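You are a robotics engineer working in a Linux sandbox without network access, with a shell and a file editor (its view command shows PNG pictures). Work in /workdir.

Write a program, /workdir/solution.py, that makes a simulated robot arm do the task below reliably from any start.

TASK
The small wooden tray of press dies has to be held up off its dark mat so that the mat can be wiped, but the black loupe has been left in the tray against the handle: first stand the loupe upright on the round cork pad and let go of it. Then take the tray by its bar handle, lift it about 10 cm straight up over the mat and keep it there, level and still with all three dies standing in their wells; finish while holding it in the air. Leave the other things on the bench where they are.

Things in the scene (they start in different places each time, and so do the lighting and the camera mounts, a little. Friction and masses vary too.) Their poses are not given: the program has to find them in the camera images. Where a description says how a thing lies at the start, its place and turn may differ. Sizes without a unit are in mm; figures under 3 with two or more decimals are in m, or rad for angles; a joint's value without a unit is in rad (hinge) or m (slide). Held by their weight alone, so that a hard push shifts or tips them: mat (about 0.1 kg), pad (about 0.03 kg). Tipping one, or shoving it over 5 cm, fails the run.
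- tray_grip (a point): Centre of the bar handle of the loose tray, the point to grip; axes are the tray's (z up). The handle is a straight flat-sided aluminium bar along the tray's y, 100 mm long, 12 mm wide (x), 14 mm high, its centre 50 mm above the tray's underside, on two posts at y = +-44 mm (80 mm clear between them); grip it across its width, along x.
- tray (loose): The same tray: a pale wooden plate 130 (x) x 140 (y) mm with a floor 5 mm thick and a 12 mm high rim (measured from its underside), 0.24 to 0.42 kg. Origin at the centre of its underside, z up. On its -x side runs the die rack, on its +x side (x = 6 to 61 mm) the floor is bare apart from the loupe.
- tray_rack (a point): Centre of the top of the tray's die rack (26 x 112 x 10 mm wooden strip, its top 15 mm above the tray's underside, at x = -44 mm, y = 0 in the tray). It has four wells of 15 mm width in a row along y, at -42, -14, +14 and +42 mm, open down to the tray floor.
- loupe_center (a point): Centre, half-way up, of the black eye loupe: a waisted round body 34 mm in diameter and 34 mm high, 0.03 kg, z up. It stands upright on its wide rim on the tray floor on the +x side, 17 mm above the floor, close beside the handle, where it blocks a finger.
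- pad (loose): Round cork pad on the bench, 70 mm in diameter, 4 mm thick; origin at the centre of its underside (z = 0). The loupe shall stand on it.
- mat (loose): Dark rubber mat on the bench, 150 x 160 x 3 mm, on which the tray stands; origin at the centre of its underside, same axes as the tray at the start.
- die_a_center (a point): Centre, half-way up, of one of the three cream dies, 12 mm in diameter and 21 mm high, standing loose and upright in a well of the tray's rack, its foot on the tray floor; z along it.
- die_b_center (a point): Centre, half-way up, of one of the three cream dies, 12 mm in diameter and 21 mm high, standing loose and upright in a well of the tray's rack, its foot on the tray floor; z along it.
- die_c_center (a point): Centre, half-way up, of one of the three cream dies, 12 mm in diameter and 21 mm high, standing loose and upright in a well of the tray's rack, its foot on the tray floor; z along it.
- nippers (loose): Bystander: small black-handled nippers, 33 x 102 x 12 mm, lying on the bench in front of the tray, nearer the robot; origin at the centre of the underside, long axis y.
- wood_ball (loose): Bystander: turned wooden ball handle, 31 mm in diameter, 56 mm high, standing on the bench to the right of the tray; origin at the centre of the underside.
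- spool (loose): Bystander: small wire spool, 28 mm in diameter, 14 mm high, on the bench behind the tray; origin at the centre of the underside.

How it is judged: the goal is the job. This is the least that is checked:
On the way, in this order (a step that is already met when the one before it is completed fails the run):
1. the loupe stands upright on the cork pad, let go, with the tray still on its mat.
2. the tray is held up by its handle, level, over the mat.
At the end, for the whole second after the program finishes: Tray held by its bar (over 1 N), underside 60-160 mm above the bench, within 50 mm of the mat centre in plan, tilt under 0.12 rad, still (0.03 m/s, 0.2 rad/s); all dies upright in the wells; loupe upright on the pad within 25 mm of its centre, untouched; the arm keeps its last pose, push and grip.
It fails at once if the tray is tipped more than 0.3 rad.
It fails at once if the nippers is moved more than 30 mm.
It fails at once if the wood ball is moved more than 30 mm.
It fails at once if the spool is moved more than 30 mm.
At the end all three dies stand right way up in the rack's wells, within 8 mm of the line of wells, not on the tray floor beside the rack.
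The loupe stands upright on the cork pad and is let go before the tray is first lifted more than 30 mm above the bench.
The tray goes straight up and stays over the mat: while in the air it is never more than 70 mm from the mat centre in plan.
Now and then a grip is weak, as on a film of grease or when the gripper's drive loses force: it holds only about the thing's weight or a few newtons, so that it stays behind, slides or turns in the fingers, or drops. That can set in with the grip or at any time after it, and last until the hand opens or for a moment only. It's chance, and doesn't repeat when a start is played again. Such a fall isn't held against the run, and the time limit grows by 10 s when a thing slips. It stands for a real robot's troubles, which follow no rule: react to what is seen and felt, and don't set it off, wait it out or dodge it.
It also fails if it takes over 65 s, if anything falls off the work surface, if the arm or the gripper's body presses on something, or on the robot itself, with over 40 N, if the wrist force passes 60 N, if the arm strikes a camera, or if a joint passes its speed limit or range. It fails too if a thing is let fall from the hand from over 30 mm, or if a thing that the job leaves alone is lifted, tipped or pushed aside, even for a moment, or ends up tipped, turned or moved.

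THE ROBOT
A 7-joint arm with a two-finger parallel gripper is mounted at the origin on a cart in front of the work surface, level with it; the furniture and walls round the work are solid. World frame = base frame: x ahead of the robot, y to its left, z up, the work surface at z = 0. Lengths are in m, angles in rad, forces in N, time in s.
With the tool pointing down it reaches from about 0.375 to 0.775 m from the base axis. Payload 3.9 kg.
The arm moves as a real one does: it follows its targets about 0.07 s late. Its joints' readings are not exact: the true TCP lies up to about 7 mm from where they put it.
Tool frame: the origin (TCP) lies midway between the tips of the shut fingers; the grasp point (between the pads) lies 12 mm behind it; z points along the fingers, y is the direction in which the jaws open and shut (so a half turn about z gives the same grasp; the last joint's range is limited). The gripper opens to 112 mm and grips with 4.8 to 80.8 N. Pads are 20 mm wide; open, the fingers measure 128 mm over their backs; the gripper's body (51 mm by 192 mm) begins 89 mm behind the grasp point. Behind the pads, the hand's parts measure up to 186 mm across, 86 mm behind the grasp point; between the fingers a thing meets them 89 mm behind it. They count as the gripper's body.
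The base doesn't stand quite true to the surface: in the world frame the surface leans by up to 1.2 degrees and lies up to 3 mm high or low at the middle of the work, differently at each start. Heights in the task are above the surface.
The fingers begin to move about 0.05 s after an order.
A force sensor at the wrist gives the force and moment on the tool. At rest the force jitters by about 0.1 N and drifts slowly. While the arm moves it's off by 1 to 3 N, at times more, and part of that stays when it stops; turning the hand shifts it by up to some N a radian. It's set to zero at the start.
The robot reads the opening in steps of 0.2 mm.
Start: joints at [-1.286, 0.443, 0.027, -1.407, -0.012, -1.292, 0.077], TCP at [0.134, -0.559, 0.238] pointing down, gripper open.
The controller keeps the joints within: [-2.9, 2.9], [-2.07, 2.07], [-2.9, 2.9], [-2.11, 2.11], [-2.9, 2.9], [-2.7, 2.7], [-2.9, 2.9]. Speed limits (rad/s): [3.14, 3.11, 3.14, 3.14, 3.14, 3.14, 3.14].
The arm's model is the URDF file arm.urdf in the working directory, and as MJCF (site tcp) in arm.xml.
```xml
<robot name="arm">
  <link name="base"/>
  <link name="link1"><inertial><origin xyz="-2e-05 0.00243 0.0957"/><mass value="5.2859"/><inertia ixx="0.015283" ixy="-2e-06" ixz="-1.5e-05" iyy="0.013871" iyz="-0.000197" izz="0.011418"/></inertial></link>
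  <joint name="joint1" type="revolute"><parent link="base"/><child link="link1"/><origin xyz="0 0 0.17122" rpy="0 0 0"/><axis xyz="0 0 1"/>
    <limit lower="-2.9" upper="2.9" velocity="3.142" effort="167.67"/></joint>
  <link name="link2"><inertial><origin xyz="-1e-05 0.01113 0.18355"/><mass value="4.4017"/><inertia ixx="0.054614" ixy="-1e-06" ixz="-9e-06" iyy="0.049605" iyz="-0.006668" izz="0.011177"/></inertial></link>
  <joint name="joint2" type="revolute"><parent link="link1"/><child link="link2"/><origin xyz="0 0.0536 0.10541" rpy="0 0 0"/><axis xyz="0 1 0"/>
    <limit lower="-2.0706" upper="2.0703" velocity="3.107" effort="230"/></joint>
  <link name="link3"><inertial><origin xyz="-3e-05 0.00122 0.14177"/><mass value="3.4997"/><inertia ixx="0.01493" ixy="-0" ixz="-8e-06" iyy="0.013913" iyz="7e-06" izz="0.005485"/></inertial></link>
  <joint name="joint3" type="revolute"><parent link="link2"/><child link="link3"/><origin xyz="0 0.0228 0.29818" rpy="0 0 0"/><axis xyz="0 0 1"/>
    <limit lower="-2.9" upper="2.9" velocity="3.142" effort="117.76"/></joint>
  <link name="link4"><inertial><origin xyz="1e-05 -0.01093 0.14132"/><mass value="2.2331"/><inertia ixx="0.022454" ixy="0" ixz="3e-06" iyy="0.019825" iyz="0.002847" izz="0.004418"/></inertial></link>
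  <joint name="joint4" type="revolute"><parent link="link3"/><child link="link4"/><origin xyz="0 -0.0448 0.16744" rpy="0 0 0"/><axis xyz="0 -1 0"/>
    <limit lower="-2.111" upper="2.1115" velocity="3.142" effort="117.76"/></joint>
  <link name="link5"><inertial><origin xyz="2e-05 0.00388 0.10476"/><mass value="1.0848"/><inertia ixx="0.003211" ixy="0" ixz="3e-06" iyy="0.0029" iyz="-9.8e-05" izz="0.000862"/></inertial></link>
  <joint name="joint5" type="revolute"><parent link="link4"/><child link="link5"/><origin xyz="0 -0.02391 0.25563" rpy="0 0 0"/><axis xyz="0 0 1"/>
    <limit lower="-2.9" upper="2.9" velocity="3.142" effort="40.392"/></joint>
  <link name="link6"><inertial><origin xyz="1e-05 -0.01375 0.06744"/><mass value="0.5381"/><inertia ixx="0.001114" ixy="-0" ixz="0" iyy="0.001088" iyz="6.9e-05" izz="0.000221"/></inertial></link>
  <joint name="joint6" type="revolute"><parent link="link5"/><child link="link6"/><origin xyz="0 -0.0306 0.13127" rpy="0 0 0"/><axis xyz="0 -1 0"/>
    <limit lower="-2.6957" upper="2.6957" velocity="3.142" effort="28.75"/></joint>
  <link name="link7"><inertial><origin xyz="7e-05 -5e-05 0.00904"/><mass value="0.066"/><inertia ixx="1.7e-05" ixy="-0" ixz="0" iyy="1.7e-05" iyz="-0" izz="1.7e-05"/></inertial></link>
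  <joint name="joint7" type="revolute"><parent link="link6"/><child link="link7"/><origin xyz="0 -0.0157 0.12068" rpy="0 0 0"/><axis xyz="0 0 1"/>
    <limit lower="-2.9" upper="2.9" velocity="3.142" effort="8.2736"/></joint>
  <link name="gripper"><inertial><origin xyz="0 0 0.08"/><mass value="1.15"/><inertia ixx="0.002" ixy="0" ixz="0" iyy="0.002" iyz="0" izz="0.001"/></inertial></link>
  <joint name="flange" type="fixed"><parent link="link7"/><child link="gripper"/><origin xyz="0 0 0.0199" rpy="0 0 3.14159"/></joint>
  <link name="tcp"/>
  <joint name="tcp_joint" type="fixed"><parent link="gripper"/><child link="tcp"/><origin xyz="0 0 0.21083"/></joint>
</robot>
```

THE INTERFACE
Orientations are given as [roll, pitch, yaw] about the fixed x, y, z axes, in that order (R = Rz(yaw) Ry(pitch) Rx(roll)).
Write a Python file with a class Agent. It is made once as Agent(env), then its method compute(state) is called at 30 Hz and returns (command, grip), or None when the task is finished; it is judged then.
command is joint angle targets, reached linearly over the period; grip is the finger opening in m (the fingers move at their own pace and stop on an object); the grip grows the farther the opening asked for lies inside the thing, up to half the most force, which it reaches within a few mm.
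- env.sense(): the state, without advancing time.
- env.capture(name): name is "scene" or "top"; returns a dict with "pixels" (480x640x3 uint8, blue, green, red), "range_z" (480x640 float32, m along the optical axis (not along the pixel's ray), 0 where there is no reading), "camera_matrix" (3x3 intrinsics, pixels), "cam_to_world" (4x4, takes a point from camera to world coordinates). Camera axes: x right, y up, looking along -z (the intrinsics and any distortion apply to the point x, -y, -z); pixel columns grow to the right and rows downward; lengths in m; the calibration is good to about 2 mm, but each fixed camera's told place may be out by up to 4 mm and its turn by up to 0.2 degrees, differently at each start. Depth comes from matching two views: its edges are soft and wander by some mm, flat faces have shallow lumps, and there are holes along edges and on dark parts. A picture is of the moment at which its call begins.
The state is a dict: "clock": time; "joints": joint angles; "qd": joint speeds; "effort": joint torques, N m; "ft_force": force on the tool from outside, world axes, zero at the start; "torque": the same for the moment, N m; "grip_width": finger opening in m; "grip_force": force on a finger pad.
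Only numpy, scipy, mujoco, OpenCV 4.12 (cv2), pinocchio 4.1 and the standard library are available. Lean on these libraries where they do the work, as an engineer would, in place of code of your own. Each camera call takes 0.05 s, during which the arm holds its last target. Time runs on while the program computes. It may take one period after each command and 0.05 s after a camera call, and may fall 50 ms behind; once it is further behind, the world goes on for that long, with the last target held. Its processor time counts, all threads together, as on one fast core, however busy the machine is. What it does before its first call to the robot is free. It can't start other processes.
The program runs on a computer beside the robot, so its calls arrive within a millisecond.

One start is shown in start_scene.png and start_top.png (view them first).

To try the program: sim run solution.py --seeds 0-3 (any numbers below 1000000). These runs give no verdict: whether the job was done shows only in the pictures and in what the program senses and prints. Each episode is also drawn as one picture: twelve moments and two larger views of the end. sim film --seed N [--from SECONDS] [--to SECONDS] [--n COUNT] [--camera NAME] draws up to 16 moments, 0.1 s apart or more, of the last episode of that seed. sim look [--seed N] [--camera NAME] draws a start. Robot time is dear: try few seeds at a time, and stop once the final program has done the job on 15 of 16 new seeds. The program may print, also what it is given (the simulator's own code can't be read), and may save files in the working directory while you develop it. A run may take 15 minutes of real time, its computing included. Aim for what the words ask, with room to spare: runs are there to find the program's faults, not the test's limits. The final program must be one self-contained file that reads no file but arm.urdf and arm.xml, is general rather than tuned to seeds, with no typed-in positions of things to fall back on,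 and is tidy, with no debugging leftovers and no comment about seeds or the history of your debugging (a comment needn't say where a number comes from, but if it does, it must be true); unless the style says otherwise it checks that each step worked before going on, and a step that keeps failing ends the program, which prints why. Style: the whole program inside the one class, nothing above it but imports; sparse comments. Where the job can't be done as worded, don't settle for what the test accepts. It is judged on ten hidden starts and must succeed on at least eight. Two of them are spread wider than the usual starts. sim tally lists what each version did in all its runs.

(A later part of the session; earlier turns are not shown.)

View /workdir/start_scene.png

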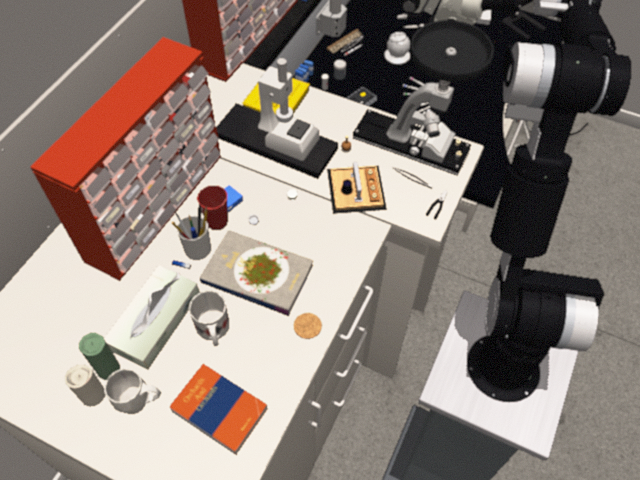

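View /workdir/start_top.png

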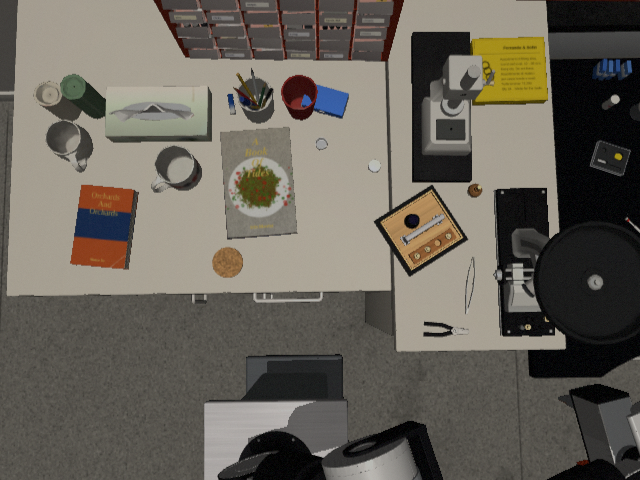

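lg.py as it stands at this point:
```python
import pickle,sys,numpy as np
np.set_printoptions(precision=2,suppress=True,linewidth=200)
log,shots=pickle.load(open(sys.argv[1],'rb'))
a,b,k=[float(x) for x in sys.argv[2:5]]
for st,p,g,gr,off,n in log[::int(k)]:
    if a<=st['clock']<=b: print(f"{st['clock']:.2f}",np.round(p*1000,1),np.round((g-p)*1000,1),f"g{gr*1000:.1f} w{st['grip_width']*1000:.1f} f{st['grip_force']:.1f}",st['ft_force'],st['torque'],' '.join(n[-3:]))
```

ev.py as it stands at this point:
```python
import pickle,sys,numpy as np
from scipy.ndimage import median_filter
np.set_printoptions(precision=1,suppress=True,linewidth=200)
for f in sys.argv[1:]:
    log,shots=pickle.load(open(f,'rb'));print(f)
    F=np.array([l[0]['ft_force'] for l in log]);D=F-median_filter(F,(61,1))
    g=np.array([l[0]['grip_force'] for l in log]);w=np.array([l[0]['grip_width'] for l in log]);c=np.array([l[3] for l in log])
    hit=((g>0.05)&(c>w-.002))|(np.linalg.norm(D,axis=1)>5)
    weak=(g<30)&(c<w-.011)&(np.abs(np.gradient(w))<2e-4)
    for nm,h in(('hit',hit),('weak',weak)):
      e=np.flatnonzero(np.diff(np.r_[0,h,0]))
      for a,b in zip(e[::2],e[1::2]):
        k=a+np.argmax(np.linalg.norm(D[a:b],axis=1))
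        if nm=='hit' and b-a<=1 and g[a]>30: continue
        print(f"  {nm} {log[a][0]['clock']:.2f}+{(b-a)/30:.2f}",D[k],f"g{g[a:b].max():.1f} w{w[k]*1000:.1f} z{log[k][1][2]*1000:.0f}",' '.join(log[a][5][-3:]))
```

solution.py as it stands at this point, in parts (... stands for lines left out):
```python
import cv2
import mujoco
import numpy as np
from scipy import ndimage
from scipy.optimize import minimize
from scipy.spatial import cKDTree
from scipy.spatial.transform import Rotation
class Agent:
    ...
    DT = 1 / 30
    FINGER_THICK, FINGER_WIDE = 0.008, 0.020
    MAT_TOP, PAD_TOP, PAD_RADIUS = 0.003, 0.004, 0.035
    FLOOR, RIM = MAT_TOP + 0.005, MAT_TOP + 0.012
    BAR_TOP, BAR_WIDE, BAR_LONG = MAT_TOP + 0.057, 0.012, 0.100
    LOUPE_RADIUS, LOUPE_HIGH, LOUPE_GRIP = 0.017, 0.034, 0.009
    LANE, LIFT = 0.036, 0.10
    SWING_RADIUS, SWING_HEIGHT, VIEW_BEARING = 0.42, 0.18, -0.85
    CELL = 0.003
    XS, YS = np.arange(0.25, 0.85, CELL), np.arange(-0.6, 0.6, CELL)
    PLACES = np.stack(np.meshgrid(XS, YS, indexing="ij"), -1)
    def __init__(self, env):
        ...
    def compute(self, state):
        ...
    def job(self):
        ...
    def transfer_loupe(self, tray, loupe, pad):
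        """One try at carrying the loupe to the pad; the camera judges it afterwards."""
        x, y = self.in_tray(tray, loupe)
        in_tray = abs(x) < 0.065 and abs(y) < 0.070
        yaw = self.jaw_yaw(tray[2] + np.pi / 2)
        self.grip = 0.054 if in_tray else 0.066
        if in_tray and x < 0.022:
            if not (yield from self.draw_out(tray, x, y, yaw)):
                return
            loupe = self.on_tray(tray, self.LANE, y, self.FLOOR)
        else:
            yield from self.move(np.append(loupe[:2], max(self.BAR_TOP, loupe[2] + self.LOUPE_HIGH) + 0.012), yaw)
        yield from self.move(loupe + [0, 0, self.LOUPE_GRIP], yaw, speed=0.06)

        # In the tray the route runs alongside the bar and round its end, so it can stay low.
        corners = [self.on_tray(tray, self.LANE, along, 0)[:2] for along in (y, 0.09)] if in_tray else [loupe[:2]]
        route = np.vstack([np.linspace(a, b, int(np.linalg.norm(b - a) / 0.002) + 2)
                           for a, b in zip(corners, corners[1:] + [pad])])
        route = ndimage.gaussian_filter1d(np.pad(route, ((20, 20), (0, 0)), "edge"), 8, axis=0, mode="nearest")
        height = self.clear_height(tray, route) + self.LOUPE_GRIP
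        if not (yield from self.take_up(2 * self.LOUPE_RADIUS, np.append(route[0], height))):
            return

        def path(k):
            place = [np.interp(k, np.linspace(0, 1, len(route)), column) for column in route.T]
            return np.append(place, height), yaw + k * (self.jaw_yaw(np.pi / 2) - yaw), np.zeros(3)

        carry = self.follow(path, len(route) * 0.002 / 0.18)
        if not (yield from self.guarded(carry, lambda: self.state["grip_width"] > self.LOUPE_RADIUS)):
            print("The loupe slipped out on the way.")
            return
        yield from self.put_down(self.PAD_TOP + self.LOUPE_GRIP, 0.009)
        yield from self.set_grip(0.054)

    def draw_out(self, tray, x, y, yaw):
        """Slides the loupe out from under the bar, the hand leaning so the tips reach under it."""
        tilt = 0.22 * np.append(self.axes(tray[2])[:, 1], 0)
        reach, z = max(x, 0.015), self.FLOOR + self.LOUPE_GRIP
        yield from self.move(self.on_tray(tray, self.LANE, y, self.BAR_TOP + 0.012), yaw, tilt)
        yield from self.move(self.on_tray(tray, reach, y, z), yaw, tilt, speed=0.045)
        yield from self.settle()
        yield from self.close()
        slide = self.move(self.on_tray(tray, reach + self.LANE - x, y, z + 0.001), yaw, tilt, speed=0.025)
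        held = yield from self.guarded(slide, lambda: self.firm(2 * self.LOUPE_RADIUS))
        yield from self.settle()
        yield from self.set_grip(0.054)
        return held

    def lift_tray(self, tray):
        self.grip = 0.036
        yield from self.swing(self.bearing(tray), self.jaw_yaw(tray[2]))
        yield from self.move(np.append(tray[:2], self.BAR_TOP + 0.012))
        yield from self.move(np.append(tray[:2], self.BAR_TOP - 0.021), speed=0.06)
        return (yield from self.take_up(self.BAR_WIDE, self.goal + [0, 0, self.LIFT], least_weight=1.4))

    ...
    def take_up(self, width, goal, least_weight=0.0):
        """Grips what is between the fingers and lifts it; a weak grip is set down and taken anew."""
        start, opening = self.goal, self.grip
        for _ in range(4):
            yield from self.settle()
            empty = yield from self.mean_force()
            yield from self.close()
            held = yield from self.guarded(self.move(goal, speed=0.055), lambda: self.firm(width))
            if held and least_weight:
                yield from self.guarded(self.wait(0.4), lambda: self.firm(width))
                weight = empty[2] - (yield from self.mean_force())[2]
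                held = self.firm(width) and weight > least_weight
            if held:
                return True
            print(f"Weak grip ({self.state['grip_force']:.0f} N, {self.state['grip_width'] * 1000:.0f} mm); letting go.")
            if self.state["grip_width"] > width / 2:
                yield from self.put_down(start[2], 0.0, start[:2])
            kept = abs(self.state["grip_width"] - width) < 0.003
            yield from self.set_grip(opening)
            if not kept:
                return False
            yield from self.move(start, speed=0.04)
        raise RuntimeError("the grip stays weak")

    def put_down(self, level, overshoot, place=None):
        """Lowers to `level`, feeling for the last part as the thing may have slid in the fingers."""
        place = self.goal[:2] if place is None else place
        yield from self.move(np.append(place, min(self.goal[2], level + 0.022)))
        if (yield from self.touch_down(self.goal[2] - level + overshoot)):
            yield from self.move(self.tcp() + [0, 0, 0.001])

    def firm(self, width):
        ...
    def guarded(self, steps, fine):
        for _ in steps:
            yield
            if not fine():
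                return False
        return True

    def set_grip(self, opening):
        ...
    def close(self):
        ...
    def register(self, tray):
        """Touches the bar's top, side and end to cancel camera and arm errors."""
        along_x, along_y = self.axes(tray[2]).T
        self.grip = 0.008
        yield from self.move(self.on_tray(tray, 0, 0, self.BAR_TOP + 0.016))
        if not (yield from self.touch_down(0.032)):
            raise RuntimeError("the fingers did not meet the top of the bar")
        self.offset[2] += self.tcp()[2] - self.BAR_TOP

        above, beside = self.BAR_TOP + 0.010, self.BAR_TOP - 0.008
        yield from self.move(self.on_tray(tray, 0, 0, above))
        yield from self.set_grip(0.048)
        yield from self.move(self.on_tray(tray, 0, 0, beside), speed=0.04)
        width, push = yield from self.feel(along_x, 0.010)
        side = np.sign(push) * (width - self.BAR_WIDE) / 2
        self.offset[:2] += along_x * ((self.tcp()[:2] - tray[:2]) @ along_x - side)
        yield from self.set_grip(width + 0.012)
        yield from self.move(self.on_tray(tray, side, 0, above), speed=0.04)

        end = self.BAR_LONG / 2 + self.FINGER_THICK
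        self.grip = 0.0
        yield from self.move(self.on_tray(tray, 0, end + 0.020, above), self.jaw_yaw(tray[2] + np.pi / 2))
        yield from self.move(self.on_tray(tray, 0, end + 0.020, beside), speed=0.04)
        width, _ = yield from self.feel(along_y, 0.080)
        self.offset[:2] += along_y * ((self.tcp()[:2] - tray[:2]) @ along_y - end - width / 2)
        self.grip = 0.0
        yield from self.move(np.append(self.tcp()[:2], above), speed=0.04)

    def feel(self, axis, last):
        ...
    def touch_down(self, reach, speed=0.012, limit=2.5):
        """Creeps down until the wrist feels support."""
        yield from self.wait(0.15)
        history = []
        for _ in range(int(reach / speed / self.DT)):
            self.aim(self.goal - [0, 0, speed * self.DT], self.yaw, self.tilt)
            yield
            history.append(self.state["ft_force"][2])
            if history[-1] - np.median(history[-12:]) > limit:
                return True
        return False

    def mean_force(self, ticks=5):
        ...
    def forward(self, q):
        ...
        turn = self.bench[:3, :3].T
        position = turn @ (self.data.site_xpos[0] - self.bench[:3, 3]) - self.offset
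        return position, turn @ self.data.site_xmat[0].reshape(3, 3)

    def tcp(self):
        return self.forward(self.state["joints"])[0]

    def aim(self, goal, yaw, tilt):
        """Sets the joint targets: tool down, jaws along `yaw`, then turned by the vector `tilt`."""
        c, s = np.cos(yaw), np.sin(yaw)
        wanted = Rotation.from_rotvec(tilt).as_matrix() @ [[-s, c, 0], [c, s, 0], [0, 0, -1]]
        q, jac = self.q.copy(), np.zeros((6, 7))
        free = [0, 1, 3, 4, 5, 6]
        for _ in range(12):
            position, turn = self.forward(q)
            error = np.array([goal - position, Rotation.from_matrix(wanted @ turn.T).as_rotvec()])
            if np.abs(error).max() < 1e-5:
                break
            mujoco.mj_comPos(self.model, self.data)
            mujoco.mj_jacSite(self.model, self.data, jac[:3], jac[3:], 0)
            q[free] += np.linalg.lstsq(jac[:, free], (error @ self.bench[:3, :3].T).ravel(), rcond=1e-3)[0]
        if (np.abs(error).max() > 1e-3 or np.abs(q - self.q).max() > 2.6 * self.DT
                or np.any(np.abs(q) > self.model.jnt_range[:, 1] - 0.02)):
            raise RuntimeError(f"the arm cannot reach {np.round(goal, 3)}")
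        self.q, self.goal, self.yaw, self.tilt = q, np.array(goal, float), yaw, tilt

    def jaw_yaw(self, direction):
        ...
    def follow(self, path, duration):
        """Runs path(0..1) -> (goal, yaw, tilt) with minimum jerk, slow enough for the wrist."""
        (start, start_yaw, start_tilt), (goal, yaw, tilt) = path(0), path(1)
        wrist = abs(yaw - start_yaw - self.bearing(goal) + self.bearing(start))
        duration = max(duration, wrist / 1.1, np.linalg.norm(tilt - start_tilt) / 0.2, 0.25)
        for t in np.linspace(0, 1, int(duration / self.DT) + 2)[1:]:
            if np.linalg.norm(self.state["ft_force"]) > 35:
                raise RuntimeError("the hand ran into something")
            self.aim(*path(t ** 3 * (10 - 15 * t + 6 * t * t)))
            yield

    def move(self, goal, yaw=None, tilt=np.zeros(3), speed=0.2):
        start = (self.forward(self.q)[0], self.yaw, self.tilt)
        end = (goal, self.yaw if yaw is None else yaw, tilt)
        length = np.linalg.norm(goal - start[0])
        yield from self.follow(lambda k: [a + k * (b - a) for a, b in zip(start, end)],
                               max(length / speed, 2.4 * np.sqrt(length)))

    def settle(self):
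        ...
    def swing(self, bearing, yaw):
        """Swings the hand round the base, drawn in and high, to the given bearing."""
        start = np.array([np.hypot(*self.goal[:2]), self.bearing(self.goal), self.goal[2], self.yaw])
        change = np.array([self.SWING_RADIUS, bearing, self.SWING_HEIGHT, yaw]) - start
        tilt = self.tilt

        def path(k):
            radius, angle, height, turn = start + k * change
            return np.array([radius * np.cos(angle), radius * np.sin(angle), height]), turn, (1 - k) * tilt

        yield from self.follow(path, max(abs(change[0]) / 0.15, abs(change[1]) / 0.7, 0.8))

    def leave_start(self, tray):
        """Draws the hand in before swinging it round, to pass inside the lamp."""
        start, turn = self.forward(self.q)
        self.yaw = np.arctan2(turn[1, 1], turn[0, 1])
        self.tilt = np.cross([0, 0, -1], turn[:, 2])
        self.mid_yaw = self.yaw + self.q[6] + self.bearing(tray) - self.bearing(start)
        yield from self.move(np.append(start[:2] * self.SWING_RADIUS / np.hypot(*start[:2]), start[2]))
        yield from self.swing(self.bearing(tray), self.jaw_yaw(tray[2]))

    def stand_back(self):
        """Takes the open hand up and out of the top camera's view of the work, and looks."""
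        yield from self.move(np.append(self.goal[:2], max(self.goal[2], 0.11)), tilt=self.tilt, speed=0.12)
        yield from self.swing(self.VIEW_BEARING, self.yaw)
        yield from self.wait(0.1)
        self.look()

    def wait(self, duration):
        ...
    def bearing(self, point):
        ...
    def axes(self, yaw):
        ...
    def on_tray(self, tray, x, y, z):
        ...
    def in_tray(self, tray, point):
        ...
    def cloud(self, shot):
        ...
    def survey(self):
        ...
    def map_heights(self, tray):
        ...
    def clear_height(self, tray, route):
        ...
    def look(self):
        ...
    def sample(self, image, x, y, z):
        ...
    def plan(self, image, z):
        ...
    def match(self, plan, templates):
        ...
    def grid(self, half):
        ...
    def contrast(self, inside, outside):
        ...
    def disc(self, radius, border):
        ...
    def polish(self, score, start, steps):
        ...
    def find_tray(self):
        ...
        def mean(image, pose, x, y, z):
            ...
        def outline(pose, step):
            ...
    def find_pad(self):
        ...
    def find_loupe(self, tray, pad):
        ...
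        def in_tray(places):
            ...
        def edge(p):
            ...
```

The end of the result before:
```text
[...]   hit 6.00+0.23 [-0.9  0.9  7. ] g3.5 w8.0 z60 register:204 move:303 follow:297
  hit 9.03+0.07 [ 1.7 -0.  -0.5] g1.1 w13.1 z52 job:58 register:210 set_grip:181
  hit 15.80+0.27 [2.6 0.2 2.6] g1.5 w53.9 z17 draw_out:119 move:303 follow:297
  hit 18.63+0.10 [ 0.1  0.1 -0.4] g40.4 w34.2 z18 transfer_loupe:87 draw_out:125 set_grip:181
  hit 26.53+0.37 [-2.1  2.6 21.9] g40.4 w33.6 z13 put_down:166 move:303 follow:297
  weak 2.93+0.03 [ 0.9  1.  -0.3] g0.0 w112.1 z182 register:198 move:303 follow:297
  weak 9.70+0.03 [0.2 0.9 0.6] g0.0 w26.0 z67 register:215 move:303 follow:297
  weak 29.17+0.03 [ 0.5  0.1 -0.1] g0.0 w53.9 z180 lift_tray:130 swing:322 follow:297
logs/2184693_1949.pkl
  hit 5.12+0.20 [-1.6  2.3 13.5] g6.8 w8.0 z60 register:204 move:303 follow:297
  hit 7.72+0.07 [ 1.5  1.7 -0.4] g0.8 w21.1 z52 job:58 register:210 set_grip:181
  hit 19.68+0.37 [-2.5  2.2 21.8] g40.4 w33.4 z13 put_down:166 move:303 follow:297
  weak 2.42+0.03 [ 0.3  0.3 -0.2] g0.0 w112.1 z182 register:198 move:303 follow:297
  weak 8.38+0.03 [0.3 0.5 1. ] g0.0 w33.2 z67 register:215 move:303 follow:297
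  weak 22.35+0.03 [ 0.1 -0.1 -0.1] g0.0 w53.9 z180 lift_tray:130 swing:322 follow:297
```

```bash
cd /workdir; python lg.py logs/2184737_1951.pkl 11.2 16.9 3 | cut -c1-150;echo; python lg.py logs/2184757_1952.pkl 15.2 16.5 3 | cut -c1-150; echo; python lg.py logs/2184733_1946.pkl 8.1 8.5 1 | cut -c1-150;  python lg.py logs/2184733_1946.pkl 32.7 33.6 2 | cut -c1-150
```

```text
11.23 [ 502.  -143.3   52.1] [ 0.  -0.1 -0.1] g9.6 w7.0 f0.0 [1.57 0.15 0.16] [0.01 0.02 0.01] job:58 register:217 feel:228
11.33 [ 502.  -143.3   52.1] [-0.  -0.1 -0.1] g12.0 w9.2 f0.0 [1.53 0.28 0.21] [0.01 0.02 0.  ] job:58 register:217 feel:228
11.43 [ 502.  -143.4   52.1] [-0.  -0.1 -0.1] g14.4 w11.7 f0.0 [1.51 0.19 0.29] [0.02 0.01 0.01] job:58 register:217 feel:228
11.53 [ 502.  -143.4   52.1] [-0.  -0.  -0.1] g16.8 w14.1 f0.0 [1.64 0.23 0.12] [0.01 0.02 0.01] job:58 register:217 feel:228
11.63 [ 502.  -143.4   52.1] [-0.  -0.  -0.1] g19.2 w16.4 f0.0 [1.61 0.18 0.24] [0.01 0.02 0.01] job:58 register:217 feel:228
11.73 [ 502.  -143.4   52.1] [-0.  -0.  -0.1] g21.6 w18.9 f0.0 [1.57 0.22 0.18] [0.   0.02 0.01] job:58 register:217 feel:228
11.83 [ 502.  -143.4   52.1] [-0.  -0.  -0.1] g24.0 w21.3 f0.0 [1.71 0.24 0.25] [0.01 0.02 0.  ] job:58 register:217 feel:228
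11.93 [ 502.  -143.4   52.1] [-0.  -0.  -0.1] g26.4 w23.8 f0.0 [1.55 0.23 0.17] [0.01 0.02 0.  ] job:58 register:217 feel:228
12.03 [ 499.3 -150.4   52.1] [-0.  -0.1  0.3] g0.0 w26.0 f0.7 [2.08 1.46 0.3 ] [ 0.28 -0.12  0.02] register:220 move:303 follow:297
12.13 [ 499.3 -150.4   52.1] [ 0.  -0.   4.3] g0.0 w21.1 f0.0 [1.71 0.46 0.43] [ 0.01 -0.   -0.  ] register:220 move:303 follow:297
12.23 [ 497.3 -150.    52.4] [ 2.  -0.3 11. ] g0.0 w9.6 f0.0 [ 1.59  0.57 -0.58] [0.02 0.   0.01] register:220 move:303 follow:297
12.33 [ 495.5 -149.9   58. ] [ 3.9 -0.4 10.7] g0.0 w1.4 f0.0 [ 1.14  0.14 -0.38] [0.01 0.04 0.  ] register:220 move:303 follow:297
12.43 [ 497.7 -150.6   65.9] [1.6 0.3 4.1] g0.0 w0.4 f0.0 [1.36 0.55 0.57] [ 0.   -0.01  0.01] register:220 move:303 follow:297
12.53 [ 498.8 -150.9   69.1] [0.6 0.2 0.9] g54.0 w1.0 f0.0 [0.97 0.02 0.53] [0.   0.   0.02] draw_out:118 move:303 follow:297
12.63 [ 499.  -151.    69.9] [ 0.8 -2.4  0.2] g54.0 w10.0 f0.0 [ 1.03  0.4  -0.55] [0.03 0.04 0.01] draw_out:118 move:303 follow:297
12.73 [ 501.1 -151.6   73. ] [-0.6 -7.5 -2.7] g54.0 w22.1 f0.0 [ 1.27  1.03 -0.03] [0.07 0.02 0.01] draw_out:118 move:303 follow:297
12.83 [ 502.9 -156.9   74.5] [ -1.3 -11.   -4. ] g54.0 w34.6 f0.0 [1.46 1.23 0.25] [0.04 0.   0.  ] draw_out:118 move:303 follow:297
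12.93 [ 504.  -166.    74.6] [ -0.9 -13.   -3.8] g54.0 w47.1 f0.0 [0.87 0.26 0.35] [ 0.03 -0.02  0.02] draw_out:118 move:303 follow:297
13.03 [ 505.5 -177.3   74.7] [ -0.8 -13.7  -3.6] g54.0 w53.1 f0.0 [ 1.59 -0.92  0.27] [-0.02 -0.07  0.01] draw_out:118 move:303 follow:297
13.13 [ 507.2 -189.7   74.9] [ -0.9 -12.9  -3.5] g54.0 w53.9 f0.0 [ 0.81 -0.39  0.5 ] [-0.04 -0.11  0.02] draw_out:118 move:303 follow:297
13.23 [ 508.8 -201.5   74.9] [ -1.2 -10.8  -3.2] g54.0 w53.9 f0.0 [0.89 0.09 0.62] [-0.07 -0.15  0.01] draw_out:118 move:303 follow:297
13.33 [ 510.1 -211.    74.8] [-1.6 -8.1 -2.9] g54.0 w53.9 f0.0 [ 2.49  0.2  -0.27] [-0.1  -0.18  0.01] draw_out:118 move:303 follow:297
13.43 [ 511.1 -217.6   74.6] [-2.1 -5.2 -2.6] g54.0 w53.9 f0.0 [ 2.95  0.12 -0.47] [-0.1  -0.21  0.02] draw_out:118 move:303 follow:297
13.53 [ 511.1 -221.1   74. ] [-2.  -2.6 -2. ] g54.0 w53.9 f0.0 [ 2.05 -0.42  0.05] [-0.1  -0.22  0.02] draw_out:118 move:303 follow:297
13.63 [ 510.4 -222.4   73.2] [-1.3 -1.3 -1.3] g54.0 w53.9 f0.0 [ 1.84 -0.23 -0.34] [-0.09 -0.2   0.01] draw_out:119 move:303 follow:297
13.73 [ 510.  -222.7   73.1] [-1.2 -0.9 -2. ] g54.0 w53.9 f0.0 [ 2.17  0.16 -0.24] [-0.08 -0.2   0.  ] draw_out:119 move:303 follow:297
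13.83 [ 509.7 -223.    72.7] [-1.8 -0.3 -3.8] g54.0 w53.9 f0.0 [ 1.76  0.19 -0.2 ] [-0.07 -0.2   0.01] draw_out:119 move:303 follow:297
13.93 [ 509.6 -223.2   70.8] [-3.1  0.4 -6.1] g54.0 w53.9 f0.0 [2.26 0.36 0.43] [-0.07 -0.22  0.01] draw_out:119 move:303 follow:297
14.03 [ 507.8 -222.6   65.9] [-3.2  0.7 -6.8] g54.0 w53.9 f0.0 [1.9  0.84 0.53] [-0.07 -0.22 -0.  ] draw_out:119 move:303 follow:297
14.13 [ 505.  -221.6   59.3] [-3.   0.6 -7.2] g54.0 w53.9 f0.0 [ 2.16  0.38 -0.42] [-0.08 -0.2   0.01] draw_out:119 move:303 follow:297
14.23 [ 502.2 -220.5   51.9] [-2.9  0.6 -7.4] g54.0 w53.9 f0.0 [ 2.2   0.14 -0.18] [-0.07 -0.2   0.01] draw_out:119 move:303 follow:297
14.33 [ 499.3 -219.3   43.9] [-2.7  0.4 -7.1] g54.0 w53.9 f0.0 [ 1.87  0.2  -0.74] [-0.04 -0.21 -0.  ] draw_out:119 move:303 follow:297
14.43 [ 497.1 -218.9   36.3] [-3.   1.  -6.4] g54.0 w53.9 f1.3 [ 4.24 -0.92  1.66] [-0.27 -0.67  0.03] draw_out:119 move:303 follow:297
14.53 [ 495.8 -218.3   29.9] [-3.7  1.3 -5.6] g54.0 w53.9 f2.0 [ 6.22 -2.21  3.78] [-0.17 -0.91 -0.13] draw_out:119 move:303 follow:297
14.63 [ 492.9 -217.3   24.1] [-2.2  0.8 -4. ] g54.0 w53.9 f1.9 [ 5.82 -0.88  3.38] [-0.2  -0.84 -0.08] draw_out:119 move:303 follow:297
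14.73 [ 490.8 -216.7   20. ] [-0.9  0.6 -2.1] g54.0 w53.9 f2.3 [ 4.13 -1.96  3.09] [-0.59 -0.57  0.13] draw_out:119 move:303 follow:297
14.83 [ 489.7 -216.6   17.7] [-0.1  0.5 -0.7] g54.0 w53.9 f2.1 [ 4.57 -2.17  3.21] [-0.6  -0.54  0.14] draw_out:119 move:303 follow:297
14.93 [ 489.4 -216.5   17. ] [ 0.1  0.4 -0. ] g54.0 w53.9 f2.1 [ 4.74 -2.56  3.79] [-0.61 -0.53  0.16] transfer_loupe:87 draw_out:120 settle:308
15.03 [ 489.4 -216.5   17. ] [0.2 0.4 0. ] g49.5 w53.5 f1.0 [ 3.99 -2.33  1.1 ] [-0.53 -0.49  0.14] transfer_loupe:87 draw_out:121 close:189
15.13 [ 488.9 -216.2   16.8] [0.7 0.2 0.2] g45.0 w50.0 f0.6 [ 2.86 -1.3  -0.13] [-0.36 -0.37  0.1 ] transfer_loupe:87 draw_out:121 close:189
15.23 [ 488.8 -216.2   16.8] [0.7 0.2 0.2] g40.5 w45.7 f0.4 [ 2.58 -0.7  -0.11] [-0.25 -0.3   0.06] transfer_loupe:87 draw_out:121 close:189
15.33 [ 488.8 -216.2   16.8] [0.8 0.2 0.2] g36.0 w41.2 f0.1 [ 2.43 -0.16 -0.12] [-0.13 -0.24  0.03] transfer_loupe:87 draw_out:121 close:189
15.43 [ 488.8 -216.2   16.8] [0.8 0.1 0.2] g31.5 w36.7 f0.1 [ 2.32  0.39 -0.06] [-0.04 -0.23  0.  ] transfer_loupe:87 draw_out:121 close:189
15.53 [ 488.8 -216.2   16.8] [0.8 0.1 0.2] g27.0 w33.6 f40.4 [ 2.11 -0.    0.32] [-0.11 -0.19  0.02] transfer_loupe:87 draw_out:121 close:189
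15.63 [ 488.8 -216.2   16.8] [0.8 0.1 0.2] g22.5 w33.6 f40.4 [2.19 0.12 0.23] [-0.1  -0.2   0.01] transfer_loupe:87 draw_out:121 close:189
15.73 [ 488.8 -216.2   16.8] [0.8 0.1 0.2] g21.0 w33.6 f40.4 [2.07 0.05 0.37] [-0.1  -0.19  0.02] draw_out:121 close:190 wait:342
15.83 [ 488.8 -216.2   16.8] [0.8 0.1 0.2] g21.0 w33.6 f40.4 [2.14 0.05 0.24] [-0.09 -0.19  0.02] draw_out:121 close:190 wait:342
15.93 [ 488.8 -216.2   16.8] [0.8 0.1 0.3] g21.0 w33.6 f40.4 [2.17 0.15 0.13] [-0.09 -0.19  0.01] transfer_loupe:87 draw_out:123 guarded:173
16.03 [ 488.8 -216.2   16.8] [ 1.7 -0.2  0.3] g21.0 w33.6 f40.4 [2.08 0.04 0.18] [-0.09 -0.19  0.01] transfer_loupe:87 draw_out:123 guarded:173
16.13 [ 489.2 -216.4   16.7] [ 3.6 -1.   0.4] g21.0 w33.6 f40.4 [0.39 0.53 5.31] [0.17 0.35 0.01] transfer_loupe:87 draw_out:123 guarded:173
16.23 [ 492.1 -217.3   16.7] [ 4.2 -1.3  0.6] g21.0 w33.6 f40.4 [1.75 0.01 0.79] [ 0.01 -0.03 -0.  ] transfer_loupe:87 draw_out:123 guarded:173
16.33 [ 496.2 -218.8   16.8] [ 4.2 -1.5  0.8] g21.0 w33.6 f40.4 [ 2.47 -0.11 -0.4 ] [-0.1  -0.22  0.02] transfer_loupe:87 draw_out:123 guarded:173
16.43 [ 500.7 -220.1   16.9] [ 3.7 -1.8  0.8] g21.0 w33.6 f40.4 [ 1.27  0.48 -0.21] [-0.08 -0.22  0.01] transfer_loupe:87 draw_out:123 guarded:173
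16.53 [ 504.8 -221.6   17.2] [ 2.7 -1.5  0.7] g21.0 w33.6 f40.4 [ 1.8  -0.56 -0.53] [-0.09 -0.23  0.  ] transfer_loupe:87 draw_out:123 guarded:173
16.63 [ 507.9 -222.7   17.4] [ 1.4 -1.1  0.6] g21.0 w33.6 f40.4 [ 2.09  0.54 -0.54] [-0.09 -0.23  0.01] transfer_loupe:87 draw_out:123 guarded:173
16.73 [ 509.6 -223.3   17.6] [ 0.2 -0.7  0.4] g21.0 w33.6 f40.4 [ 1.76  0.11 -0.66] [-0.09 -0.24  0.  ] transfer_loupe:87 draw_out:123 guarded:173
16.83 [ 510.  -223.5   17.7] [-0.2 -0.5  0.3] g54.0 w33.6 f40.4 [ 1.94  0.2  -0.57] [-0.08 -0.23  0.01] transfer_loupe:87 draw_out:125 set_grip:181

15.27 [ 645.3 -188.3   54.4] [-2.8 -0.1 -7.3] g54.0 w53.9 f0.0 [-0.48 -2.01  0.92] [ 0.   -0.25  0.  ] draw_out:119 move:303 follow:297
15.37 [ 642.3 -188.3   46.6] [-2.7 -0.1 -7.3] g54.0 w53.9 f0.0 [ 0.59 -1.7   0.53] [ 0.   -0.25  0.01] draw_out:119 move:303 follow:297
15.47 [ 639.3 -188.3   38.8] [-2.4 -0.1 -6.7] g54.0 w53.9 f0.0 [-0.38 -1.31 -0.26] [ 0.01 -0.25  0.  ] draw_out:119 move:303 follow:297
15.57 [ 636.5 -188.3   31.5] [-2.  -0.1 -5.5] g54.0 w53.9 f0.0 [ 0.23 -1.14 -0.3 ] [-0.   -0.25  0.01] draw_out:119 move:303 follow:297
15.67 [ 634.1 -188.3   25.4] [-1.4 -0.1 -4. ] g54.0 w53.9 f0.0 [ 0.14 -1.08 -0.24] [-0.   -0.25  0.  ] draw_out:119 move:303 follow:297
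15.77 [ 632.4 -188.3   20.8] [-0.8 -0.1 -2.4] g54.0 w53.9 f0.0 [-0.01 -1.59 -0.19] [ 0.   -0.25  0.  ] draw_out:119 move:303 follow:297
15.87 [ 632.1 -188.3   18.3] [-0.9 -0.  -1.1] g54.0 w53.9 f0.9 [ 1.89 -1.19  1.74] [ 0.07 -0.55 -0.06] draw_out:119 move:303 follow:297
15.97 [ 632.  -188.3   17.5] [-0.9  0.  -0.5] g54.0 w53.9 f1.3 [ 2.8  -1.04  2.79] [ 0.1  -0.68 -0.07] draw_out:119 move:303 follow:297
16.07 [ 632.  -188.3   17.4] [-0.9  0.  -0.4] g51.0 w53.9 f1.5 [ 3.3  -0.88  3.38] [ 0.12 -0.74 -0.1 ] transfer_loupe:87 draw_out:121 close:189
16.17 [ 631.6 -188.3   17.2] [-0.6 -0.1 -0.2] g46.5 w51.5 f0.8 [ 1.59 -0.33  0.5 ] [ 0.31 -0.59 -0.13] transfer_loupe:87 draw_out:121 close:189
16.27 [ 631.3 -188.1   17. ] [-0.2 -0.2 -0. ] g42.0 w47.1 f0.7 [1.75 0.13 0.57] [ 0.32 -0.57 -0.13] transfer_loupe:87 draw_out:121 close:189
16.37 [ 631.2 -188.2   17. ] [-0.2 -0.2  0. ] g37.5 w42.6 f0.4 [ 1.1  -0.7   0.43] [ 0.15 -0.45 -0.07] transfer_loupe:87 draw_out:121 close:189
16.47 [ 631.1 -188.2   16.8] [ 0.  -0.2  0.2] g33.0 w38.1 f0.0 [ 0.1  -1.4   0.15] [ 0.01 -0.25  0.  ] transfer_loupe:87 draw_out:121 close:189

8.11 [ 586.1 -205.1   52. ] [0.1 0.2 0. ] g17.6 w20.3 f0.0 [-0.22 -0.23  0.19] [-0.    0.02  0.  ] job:58 register:207 feel:228
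8.14 [ 586.1 -205.1   52. ] [0.1 0.2 0. ] g16.8 w19.5 f0.0 [-0.24 -0.21  0.21] [-0.    0.02  0.01] job:58 register:207 feel:228
8.18 [ 586.1 -205.1   52. ] [0.1 0.2 0. ] g16.0 w18.7 f0.0 [-0.24 -0.34  0.16] [-0.    0.02  0.01] job:58 register:207 feel:228
8.21 [ 586.1 -205.1   52. ] [0.1 0.2 0. ] g15.2 w17.8 f0.0 [-0.23 -0.27  0.13] [-0.01  0.01 -0.  ] job:58 register:207 feel:228
8.24 [ 586.1 -205.1   52. ] [0.1 0.2 0. ] g14.4 w17.2 f0.0 [-0.26 -0.24  0.15] [-0.01  0.01  0.  ] job:58 register:207 feel:228
8.28 [ 586.1 -205.1   52. ] [0.1 0.2 0. ] g13.6 w16.4 f0.0 [-0.2  -0.37  0.17] [-0.01  0.02 -0.01] job:58 register:207 feel:228
8.31 [ 584.4 -205.1   52. ] [1.8 0.3 0. ] g27.6 w15.6 f1.2 [-2.67 -0.08  0.7 ] [-0.05  0.55  0.03] job:58 register:210 set_grip:181
8.34 [ 584.1 -205.2   51.9] [2.1 0.3 0.1] g27.6 w14.8 f2.9 [-6.51  0.23  5.72] [0.15 1.43 0.04] job:58 register:210 set_grip:181
8.38 [ 584.1 -205.2   51.8] [2.1 0.4 0.2] g27.6 w15.0 f0.3 [-0.64 -0.55  0.12] [-0.01  0.12  0.  ] job:58 register:210 set_grip:181
8.41 [ 584.2 -205.2   51.8] [2.  0.3 0.2] g27.6 w17.2 f0.0 [ 0.42 -0.16  0.46] [ 0.01 -0.01  0.  ] job:58 register:210 set_grip:181
8.44 [ 584.1 -205.2   51.8] [2.1 0.4 0.2] g27.6 w20.3 f0.0 [-0.31 -0.69 -0.22] [-0.01  0.07  0.01] job:58 register:210 set_grip:181
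8.47 [ 584.1 -205.2   51.8] [2.1 0.3 0.2] g27.6 w23.8 f0.0 [ 0.2  -0.33  0.28] [ 0.01  0.03 -0.  ] job:58 register:210 set_grip:181
32.76 [ 586. -205.   38.] [ 0.2 -0.1  1. ] g31.5 w35.7 f0.0 [-0.37 -0.43  0.19] [-0.01  0.02  0.  ] lift_tray:133 take_up:143 close:189
32.83 [ 586. -205.   38.] [ 0.2 -0.1  1. ] g28.5 w33.4 f0.0 [-0.32 -0.45  0.13] [-0.01  0.01  0.01] lift_tray:133 take_up:143 close:189
32.89 [ 586. -205.   38.] [ 0.2 -0.1  1. ] g25.5 w30.8 f0.0 [-0.36 -0.44  0.18] [-0.01  0.01 -0.  ] lift_tray:133 take_up:143 close:189
32.96 [ 586. -205.   38.] [ 0.2 -0.1  1. ] g22.5 w27.7 f0.0 [-0.36 -0.47  0.14] [-0.01  0.01 -0.  ] lift_tray:133 take_up:143 close:189
33.02 [ 586. -205.   38.] [ 0.2 -0.1  1. ] g19.5 w24.8 f0.0 [-0.01 -0.54  0.39] [-0.02 -0.02  0.01] lift_tray:133 take_up:143 close:189
33.09 [ 585.7 -204.9   37.8] [ 0.5 -0.2  1.2] g16.5 w21.7 f0.0 [-0.49 -0.24  0.05] [-0.    0.01  0.01] lift_tray:133 take_up:143 close:189
33.16 [ 585.6 -204.9   37.7] [ 0.6 -0.2  1.3] g13.5 w18.7 f0.0 [-0.36 -0.53  0.05] [-0.02  0.01  0.  ] lift_tray:133 take_up:143 close:189
33.23 [ 585.  -205.    37.6] [ 1.2 -0.1  1.4] g10.5 w15.8 f3.2 [-7.53  0.52  6.09] [0.27 1.54 0.06] lift_tray:133 take_up:143 close:189
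33.29 [ 584.6 -205.3   37.5] [1.6 0.2 1.5] g7.5 w12.7 f3.0 [-6.29  0.3   5.86] [0.18 1.37 0.06] lift_tray:133 take_up:143 close:189
33.36 [ 584.6 -205.4   37.5] [1.5 0.3 1.5] g4.5 w11.7 f40.4 [-2.72 -0.01  3.92] [0.07 0.65 0.12] lift_tray:133 take_up:143 close:189
33.42 [ 584.7 -205.4   37.5] [1.5 0.3 1.5] g1.5 w11.7 f40.4 [-2.68 -0.16  3.74] [0.04 0.65 0.13] lift_tray:133 take_up:143 close:189
33.49 [ 584.6 -205.4   37.5] [1.5 0.3 1.5] g0.0 w11.7 f40.4 [-2.76 -0.18  3.79] [0.03 0.65 0.12] take_up:143 close:190 wait:342
33.56 [ 584.6 -205.4   37.5] [1.5 0.3 1.5] g0.0 w11.7 f40.4 [-2.64 -0.17  3.8 ] [0.04 0.65 0.14] take_up:143 close:190 wait:342
```

```bash
cd /workdir; cat > exp_tail.py <<'E'
    def job(s):
        s.q, s.grip = np.array(s.state["joints"], float), s.state["grip_width"]
        s.survey()
        tray, pad = s.find_tray(), s.find_pad()
        s.map_heights(tray)
        loupe = s.find_loupe(tray, pad); x,y=s.in_tray(tray,loupe)
        yield from s.leave_start(tray)
        yield from s.register(tray)
        ax=s.axes(tray[2])[:,0]
        yy=s.jaw_yaw(tray[2]+np.pi/2)
        for yaw in (yy+np.pi/2,yy-np.pi/2):
            s.grip=.036
            yield from s.move(s.on_tray(tray,0,0,.072),yaw)
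            yield from s.move(s.on_tray(tray,0.006,0,.052),speed=.04)
            w,p=yield from s.feel(ax,.01)
            print('yaw',round(yaw,2),'bar at',round((s.in_tray(tray,s.tcp())[0]-np.sign(p)*(w-.012)/2)*1000,1))
            yield from s.set_grip(.04)
            yield from s.move(s.on_tray(tray,0.006,0,.072),speed=.04)
        s.grip=.054
        yield from s.move(s.on_tray(tray,.036,y,.072),yy)
        for z,t in ((.052,0),(.038,0),(.028,0),(.018,0),(.018,.22)):
            tilt=t*np.append(s.axes(tray[2])[:,1],0)
            yield from s.move(s.on_tray(tray,.036,y,z),yy,tilt,speed=.04)
            yield from s.settle()
            r=yield from s.mean_force()
            for k in range(100):
                s.aim(s.goal-np.append(ax*.0003,0),s.yaw,s.tilt); yield
                if s.state['grip_force']>.1 or (s.state['ft_force']-r)[:2]@ax>1.3: break
            print('z',z,t,'touch at',np.round(s.in_tray(tray,s.tcp())*1000,1),round(s.tcp()[2]*1000,1),np.round(s.state['ft_force']-r,1),s.state['grip_force'])
            yield from s.move(s.on_tray(tray,.036,y,z),yy,tilt,speed=.04)
        yield from s.stand_back()
        print(s.find_tray())
E
cat solution.py devtail.py exp_tail.py > exp.py; sim run exp.py --seeds 11
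```

```text
seed 11: ran (40.23 s, 0.3 s of it while the program computed)
  peaks (forces smoothed over 0.04 s; joint_speed as a share of its limit): {'wrist_N': 15.75, 'joint_speed': 0.65}
  printed:
    t=0.0 tray [ 0.4735 -0.216  -0.3748] loupe [14.3  5.9] 8 pad [0.559 0.204] l-p [ -70.1 -419.8] q 0.48
    yaw -0.37 bar at 2.9
    yaw -3.52 bar at 3.9
    z 0.052 0 touch at [24.4  6. ] 52.0 [ 1.6 -0.7 -0.7] 0.5145246942993253
    z 0.038 0 touch at [24.1  6. ] 38.0 [ 1.2 -0.9 -0.6] 0.5122606828808784
    z 0.028 0 touch at [23.8  5.3] 28.0 [ 1.7 -0.4 -0.7] 0.5301092779700411
    z 0.018 0 touch at [23.5  5.4] 18.0 [ 1.4 -0.6 -1.1] 0.5403510122778948
    z 0.018 0.22 touch at [21.6  5.6] 18.0 [ 0.6 -0.1 -0.3] 0.2106556441867724
    [ 0.47119337 -0.21588203 -0.38759352]
    /workdir/logs/2186300_2086.pkl offset [-1.5  8.7 -1.6]
seed 11 drawn, picture: /workdir/pics/film_17_11.png
1 run
```

```bash
cd /workdir; python - <<'E'
s=open('solution.py').read()
def R(a,b):
    global s
    assert a in s,a
    s=s.replace(a,b)
R("side = np.sign(push) *","side = -np.sign(push) *")
a=s.index("    def draw_out");b=s.index("    def lift_tray")
s=s[:a]+'''    def draw_out(self, tray, x, y):
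        """Pinches the loupe with the pads just clear of the bar and slides it out from under it."""
        reach, z = max(x, (self.BAR_WIDE + self.FINGER_WIDE) / 2 + 0.002), self.FLOOR + self.LOUPE_GRIP
        yield from self.move(self.on_tray(tray, reach, y, z), speed=0.045)
        yield from self.settle()
        yield from self.close()
        slide = self.move(self.on_tray(tray, reach + self.LANE - x, y, z + 0.002), speed=0.025)
        held = yield from self.guarded(slide, lambda: self.firm(2 * self.LOUPE_RADIUS))
        yield from self.settle()
        yield from self.set_grip(0.054)
        return held

'''+s[b:]
R('''        if in_tray and x < 0.022:
            if not (yield from self.draw_out(tray, x, y, yaw)):
                return
            loupe = self.on_tray(tray, self.LANE, y, self.FLOOR)
        else:
            yield from self.move(np.append(loupe[:2], max(self.BAR_TOP, loupe[2] + self.LOUPE_HIGH) + 0.012), yaw)
        yield from self.move(loupe + [0, 0, self.LOUPE_GRIP], yaw, speed=0.06)
''','''        above = max(self.BAR_TOP, loupe[2] + self.LOUPE_HIGH) + 0.012
        yield from self.move(self.on_tray(tray, max(x, 0.028) if in_tray else x, y, above), yaw)
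        if in_tray and x < 0.024:
            if not (yield from self.draw_out(tray, x, y)):
                return
            loupe = self.on_tray(tray, self.LANE, y, self.FLOOR)
        yield from self.move(loupe + [0, 0, self.LOUPE_GRIP], speed=0.06)
''')
R("yaw + k * (self.jaw_yaw(np.pi / 2) - yaw), np.zeros(3)","yaw + k * (self.jaw_yaw(np.pi / 2) - yaw)")
R("speed * self.DT], self.yaw, self.tilt)","speed * self.DT], self.yaw)")
R('''> limit:
                return True''','''> limit:
                self.aim(np.append(self.goal[:2], self.tcp()[2]), self.yaw)
                return True''')
R("yield from self.move(self.tcp() + [0, 0, 0.001])","yield from self.move(self.goal + [0, 0, 0.001])")
R('''    def aim(self, goal, yaw, tilt):
        """Sets the joint targets: tool down, jaws along `yaw`, then turned by the vector `tilt`."""''','''    def aim(self, goal, yaw):
        """Sets the joint targets for a downward tool whose jaws shut along `yaw`."""''')
R("Rotation.from_rotvec(tilt).as_matrix() @ [[-s, c, 0], [c, s, 0], [0, 0, -1]]","np.array([[-s, c, 0], [c, s, 0], [0, 0, -1]])")
R("self.q, self.goal, self.yaw, self.tilt = q, np.array(goal, float), yaw, tilt","self.q, self.goal, self.yaw = q, goal, yaw")
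R("(goal, yaw, tilt) with","(goal, yaw) with")
R("(start, start_yaw, start_tilt), (goal, yaw, tilt) =","(start, start_yaw), (goal, yaw) =")
R("np.linalg.norm(tilt - start_tilt) / 0.2, ","")
R("yaw=None, tilt=np.zeros(3), speed","yaw=None, speed")
R("self.yaw, self.tilt)\n        end","self.yaw)\n        end")
R("else yaw, tilt)","else yaw)")
R("        tilt = self.tilt\n","")
R(", turn, (1 - k) * tilt",", turn")
R("        self.tilt = np.cross([0, 0, -1], turn[:, 2])\n","")
R(" tilt=self.tilt,","")
assert 'tilt' not in s
open('solution.py','w').write(s)
e=open('ev.py').read()
e=e.replace("hit=((g>0.05)&(c>w-.002))|","hit=((g>0.05)&((c>w-.002)|((g<20)&(np.abs(np.gradient(w))>5e-4))))|").replace("if nm=='hit' and b-a<=1 and g[a]>30: continue","if (nm=='hit' and b-a<=4 and g[a]>30 and abs(D[k]).max()<3) or (nm=='weak' and g[a]==0 and b-a<2): continue")
open('ev.py','w').write(e)
E
cat > go.sh <<'E'
cat solution.py devtail.py $2 > dev.py; sim run dev.py --seeds $1 > out.txt; grep -v "drawn\|printed" out.txt | cut -c1-170 | sed 's/peaks (.*limit)//' ; python ev.py $(grep -o '/workdir/logs/[^ ]*' out.txt)
E
bash go.sh 11,12,48,56
```

```text
seed 11: ran (41.08 s, 0.53 s of it while the program computed)
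  : {'wrist_N': 14.89, 'joint_speed': 0.65}
    t=0.0 tray [ 0.4735 -0.216  -0.3746] loupe [14.2  5.7] 8 pad [0.559 0.204] l-p [ -70.2 -419.9] q 0.48
    t=17.8 tray [ 0.4705 -0.2161 -0.3836] loupe [14.9  6. ] 8 pad [0.559 0.204] l-p [ -72.5 -420. ] q 0.48
    The loupe is not on the pad yet; fetching it again.
    carry 0.047
    t=33.7 tray [ 0.4705 -0.2161 -0.3849] loupe [-70.2 424.2] 4 pad [0.559 0.204] l-p [ 5.7 -0.5] q 0.73
    The loupe is on the pad and the tray is held up.
    /workdir/logs/2187481_2125.pkl offset [ 7.   5.3 -1.6]
seed 12: ran (37.58 s, 0.34 s of it while the program computed)
  : {'wrist_N': 15.24, 'joint_speed': 0.66}
    t=0.0 tray [ 0.4877 -0.1719 -0.2578] loupe [ 5.3 -1.5] 8 pad [0.508 0.255] l-p [ -15.6 -429.7] q 0.48
    carry 0.049
    t=28.9 tray [ 0.4874 -0.1727 -0.2637] loupe [-83.9 419. ] 4 pad [0.508 0.255] l-p [ 7.6 -1.3] q 0.69
    The loupe is on the pad and the tray is held up.
    /workdir/logs/2187458_2127.pkl offset [ 1.2  1.7 -3.6]
seed 48: ran (37.23 s, 0.53 s of it while the program computed)
  : {'wrist_N': 18.46, 'joint_speed': 0.65}
    t=0.0 tray [ 0.5235 -0.2608 -0.2148] loupe [ 8.5 -8.4] 8 pad [0.466 0.138] l-p [  64.  -408.8] q 0.52
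    carry 0.046
    t=28.5 tray [ 0.5233 -0.2615 -0.2166] loupe [-136.7  378.2] 4 pad [0.466 0.138] l-p [ 5.  -0.8] q 0.73
    The loupe is on the pad and the tray is held up.
    /workdir/logs/2187465_2130.pkl offset [ 1.   6.9 -5.2]
seed 56: ran (44.47 s, 0.55 s of it while the program computed)
  : {'wrist_N': 9.73, 'joint_speed': 0.64}
    t=0.0 tray [ 0.5524 -0.2479  0.13  ] loupe [ 6.  -2.6] 8 pad [0.439 0.123] l-p [ 119.7 -372.7] q 0.55
    t=19.3 tray [ 0.5502 -0.249   0.1175] loupe [-8.8 -2.3] 8 pad [0.439 0.123] l-p [ 102.7 -375.3] q 0.53
    The loupe is not on the pad yet; fetching it again.
    t=26.9 tray [ 0.5481 -0.2493  0.1054] loupe [-8.8 -2.4] 8 pad [0.439 0.123] l-p [ 100.6 -375.6] q 0.52
    The loupe is not on the pad yet; fetching it again.
    t=34.5 tray [ 0.546  -0.2496  0.0926] loupe [-8.3 -2.1] 8 pad [0.439 0.123] l-p [  98.9 -375.5] q 0.51
    The loupe is not on the pad yet; fetching it again.
    t=42.2 tray [ 0.5439 -0.2498  0.0828] loupe [-8.1 -2.2] 8 pad [0.439 0.123] l-p [  97.  -375.7] q 0.51
    The loupe is not on the pad yet; fetching it again.
    Stopped at 43.1 s: the loupe could not be stood on the pad
    /workdir/logs/2187581_2129.pkl offset [ 0.9  8.3 -3.6]
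4 run
/workdir/logs/2187481_2125.pkl
  hit 5.75+0.20 [-1.5  2.3 15.7] g8.0 w8.0 z60 register:202 move:302 follow:296
  hit 8.32+0.07 [ 0.8 -0.7 -0.7] g1.0 w20.3 z52 job:58 register:208 set_grip:179
  hit 12.35+0.07 [1.1 2.1 0.2] g0.9 w25.2 z51 register:218 move:302 follow:296
  hit 15.78+0.07 [ 0.1 -0.1  0. ] g1.5 w34.2 z17 transfer_loupe:89 draw_out:123 set_grip:179
  hit 16.25+0.10 [ 1.  -0.8 -3.2] g0.6 w53.9 z22 stand_back:332 move:302 follow:296
  hit 22.10+0.07 [-1.2  0.7  7.3] g40.4 w33.6 z17 transfer_loupe:89 draw_out:121 guarded:171
  hit 30.50+0.37 [-2.1  0.6 13.7] g40.4 w33.6 z13 put_down:164 move:302 follow:296
  hit 36.88+0.03 [ 1.7 -1.1 -0.8] g0.6 w12.7 z38 lift_tray:131 take_up:141 close:187
  weak 15.58+0.20 [0.2 0.1 0. ] g3.0 w34.2 z17 draw_out:119 close:188 wait:339
/workdir/logs/2187458_2127.pkl
  hit 5.62+0.23 [-1.9  1.8 11.7] g4.9 w8.0 z60 job:58 register:197 touch_down:238
  hit 8.56+0.07 [ 1.8 -0.9 -1.2] g0.8 w12.3 z52 job:58 register:208 set_grip:179
  hit 12.79+0.03 [0.6 2.6 0. ] g1.1 w36.5 z52 register:218 move:302 follow:296
  hit 12.86+0.03 [ 0.2  0.6 -0.1] g0.1 w37.3 z52 register:218 move:302 follow:296
  hit 15.79+0.03 [0.  0.2 0. ] g3.2 w33.8 z17 transfer_loupe:89 draw_out:119 close:187
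  hit 16.52+0.03 [-2.6  1.   7.4] g39.9 w32.6 z17 transfer_loupe:89 draw_out:121 guarded:171
  hit 25.56+0.37 [-3.3  1.5 15.1] g40.4 w33.6 z13 put_down:164 move:302 follow:296
  hit 33.38+0.03 [ 2.5 -1.2 -0.7] g0.9 w12.7 z38 lift_tray:131 take_up:141 close:187
/workdir/logs/2187465_2130.pkl
  hit 5.91+0.27 [-0.4  1.3  9.1] g4.1 w8.0 z60 job:58 register:197 touch_down:238
  hit 8.91+0.10 [-4.1  4.   9. ] g26.4 w11.7 z52 job:58 register:208 set_grip:179
  hit 12.74+0.07 [0.9 3.3 0.1] g1.4 w26.9 z52 job:58 register:215 feel:226
  hit 12.84+0.03 [ 0.2  0.9 -0.4] g0.3 w27.7 z52 register:218 move:302 follow:296
  hit 15.74+0.03 [-0.1 -0.2  0.1] g0.2 w35.3 z17 transfer_loupe:89 draw_out:119 close:187
  hit 16.44+0.07 [-1.9  1.3  9.3] g40.4 w33.6 z17 transfer_loupe:89 draw_out:121 guarded:171
  hit 25.48+0.37 [-2.3  1.4 19.2] g40.4 w33.6 z14 put_down:164 move:302 follow:296
  hit 33.02+0.03 [ 2.  -0.7 -1.2] g1.4 w12.7 z38 lift_tray:131 take_up:141 close:187
/workdir/logs/2187581_2129.pkl
  hit 5.92+0.23 [-1.2  1.3 10. ] g5.0 w8.0 z60 register:202 move:302 follow:296
  hit 8.78+0.07 [ 1.9  0.3 -0.4] g0.8 w15.6 z52 job:58 register:208 set_grip:179
  hit 12.52+0.13 [-0.2  2.9  0.4] g1.2 w24.4 z52 job:58 register:215 feel:226
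  hit 15.52+0.07 [0.  0.2 0.3] g2.7 w33.8 z17 transfer_loupe:89 draw_out:119 close:187
  hit 17.25+0.13 [ 1.1 -0.3 -4. ] g0.6 w53.9 z21 stand_back:332 move:302 follow:296
  hit 24.90+0.13 [ 2.   0.3 -4.1] g0.7 w53.9 z21 stand_back:332 move:302 follow:296
  hit 32.55+0.13 [ 1.3 -0.3 -2.7] g0.7 w53.9 z21 stand_back:332 move:302 follow:296
  hit 40.18+0.13 [ 1.2  0.9 -3.6] g0.9 w53.9 z21 stand_back:332 move:302 follow:296
```

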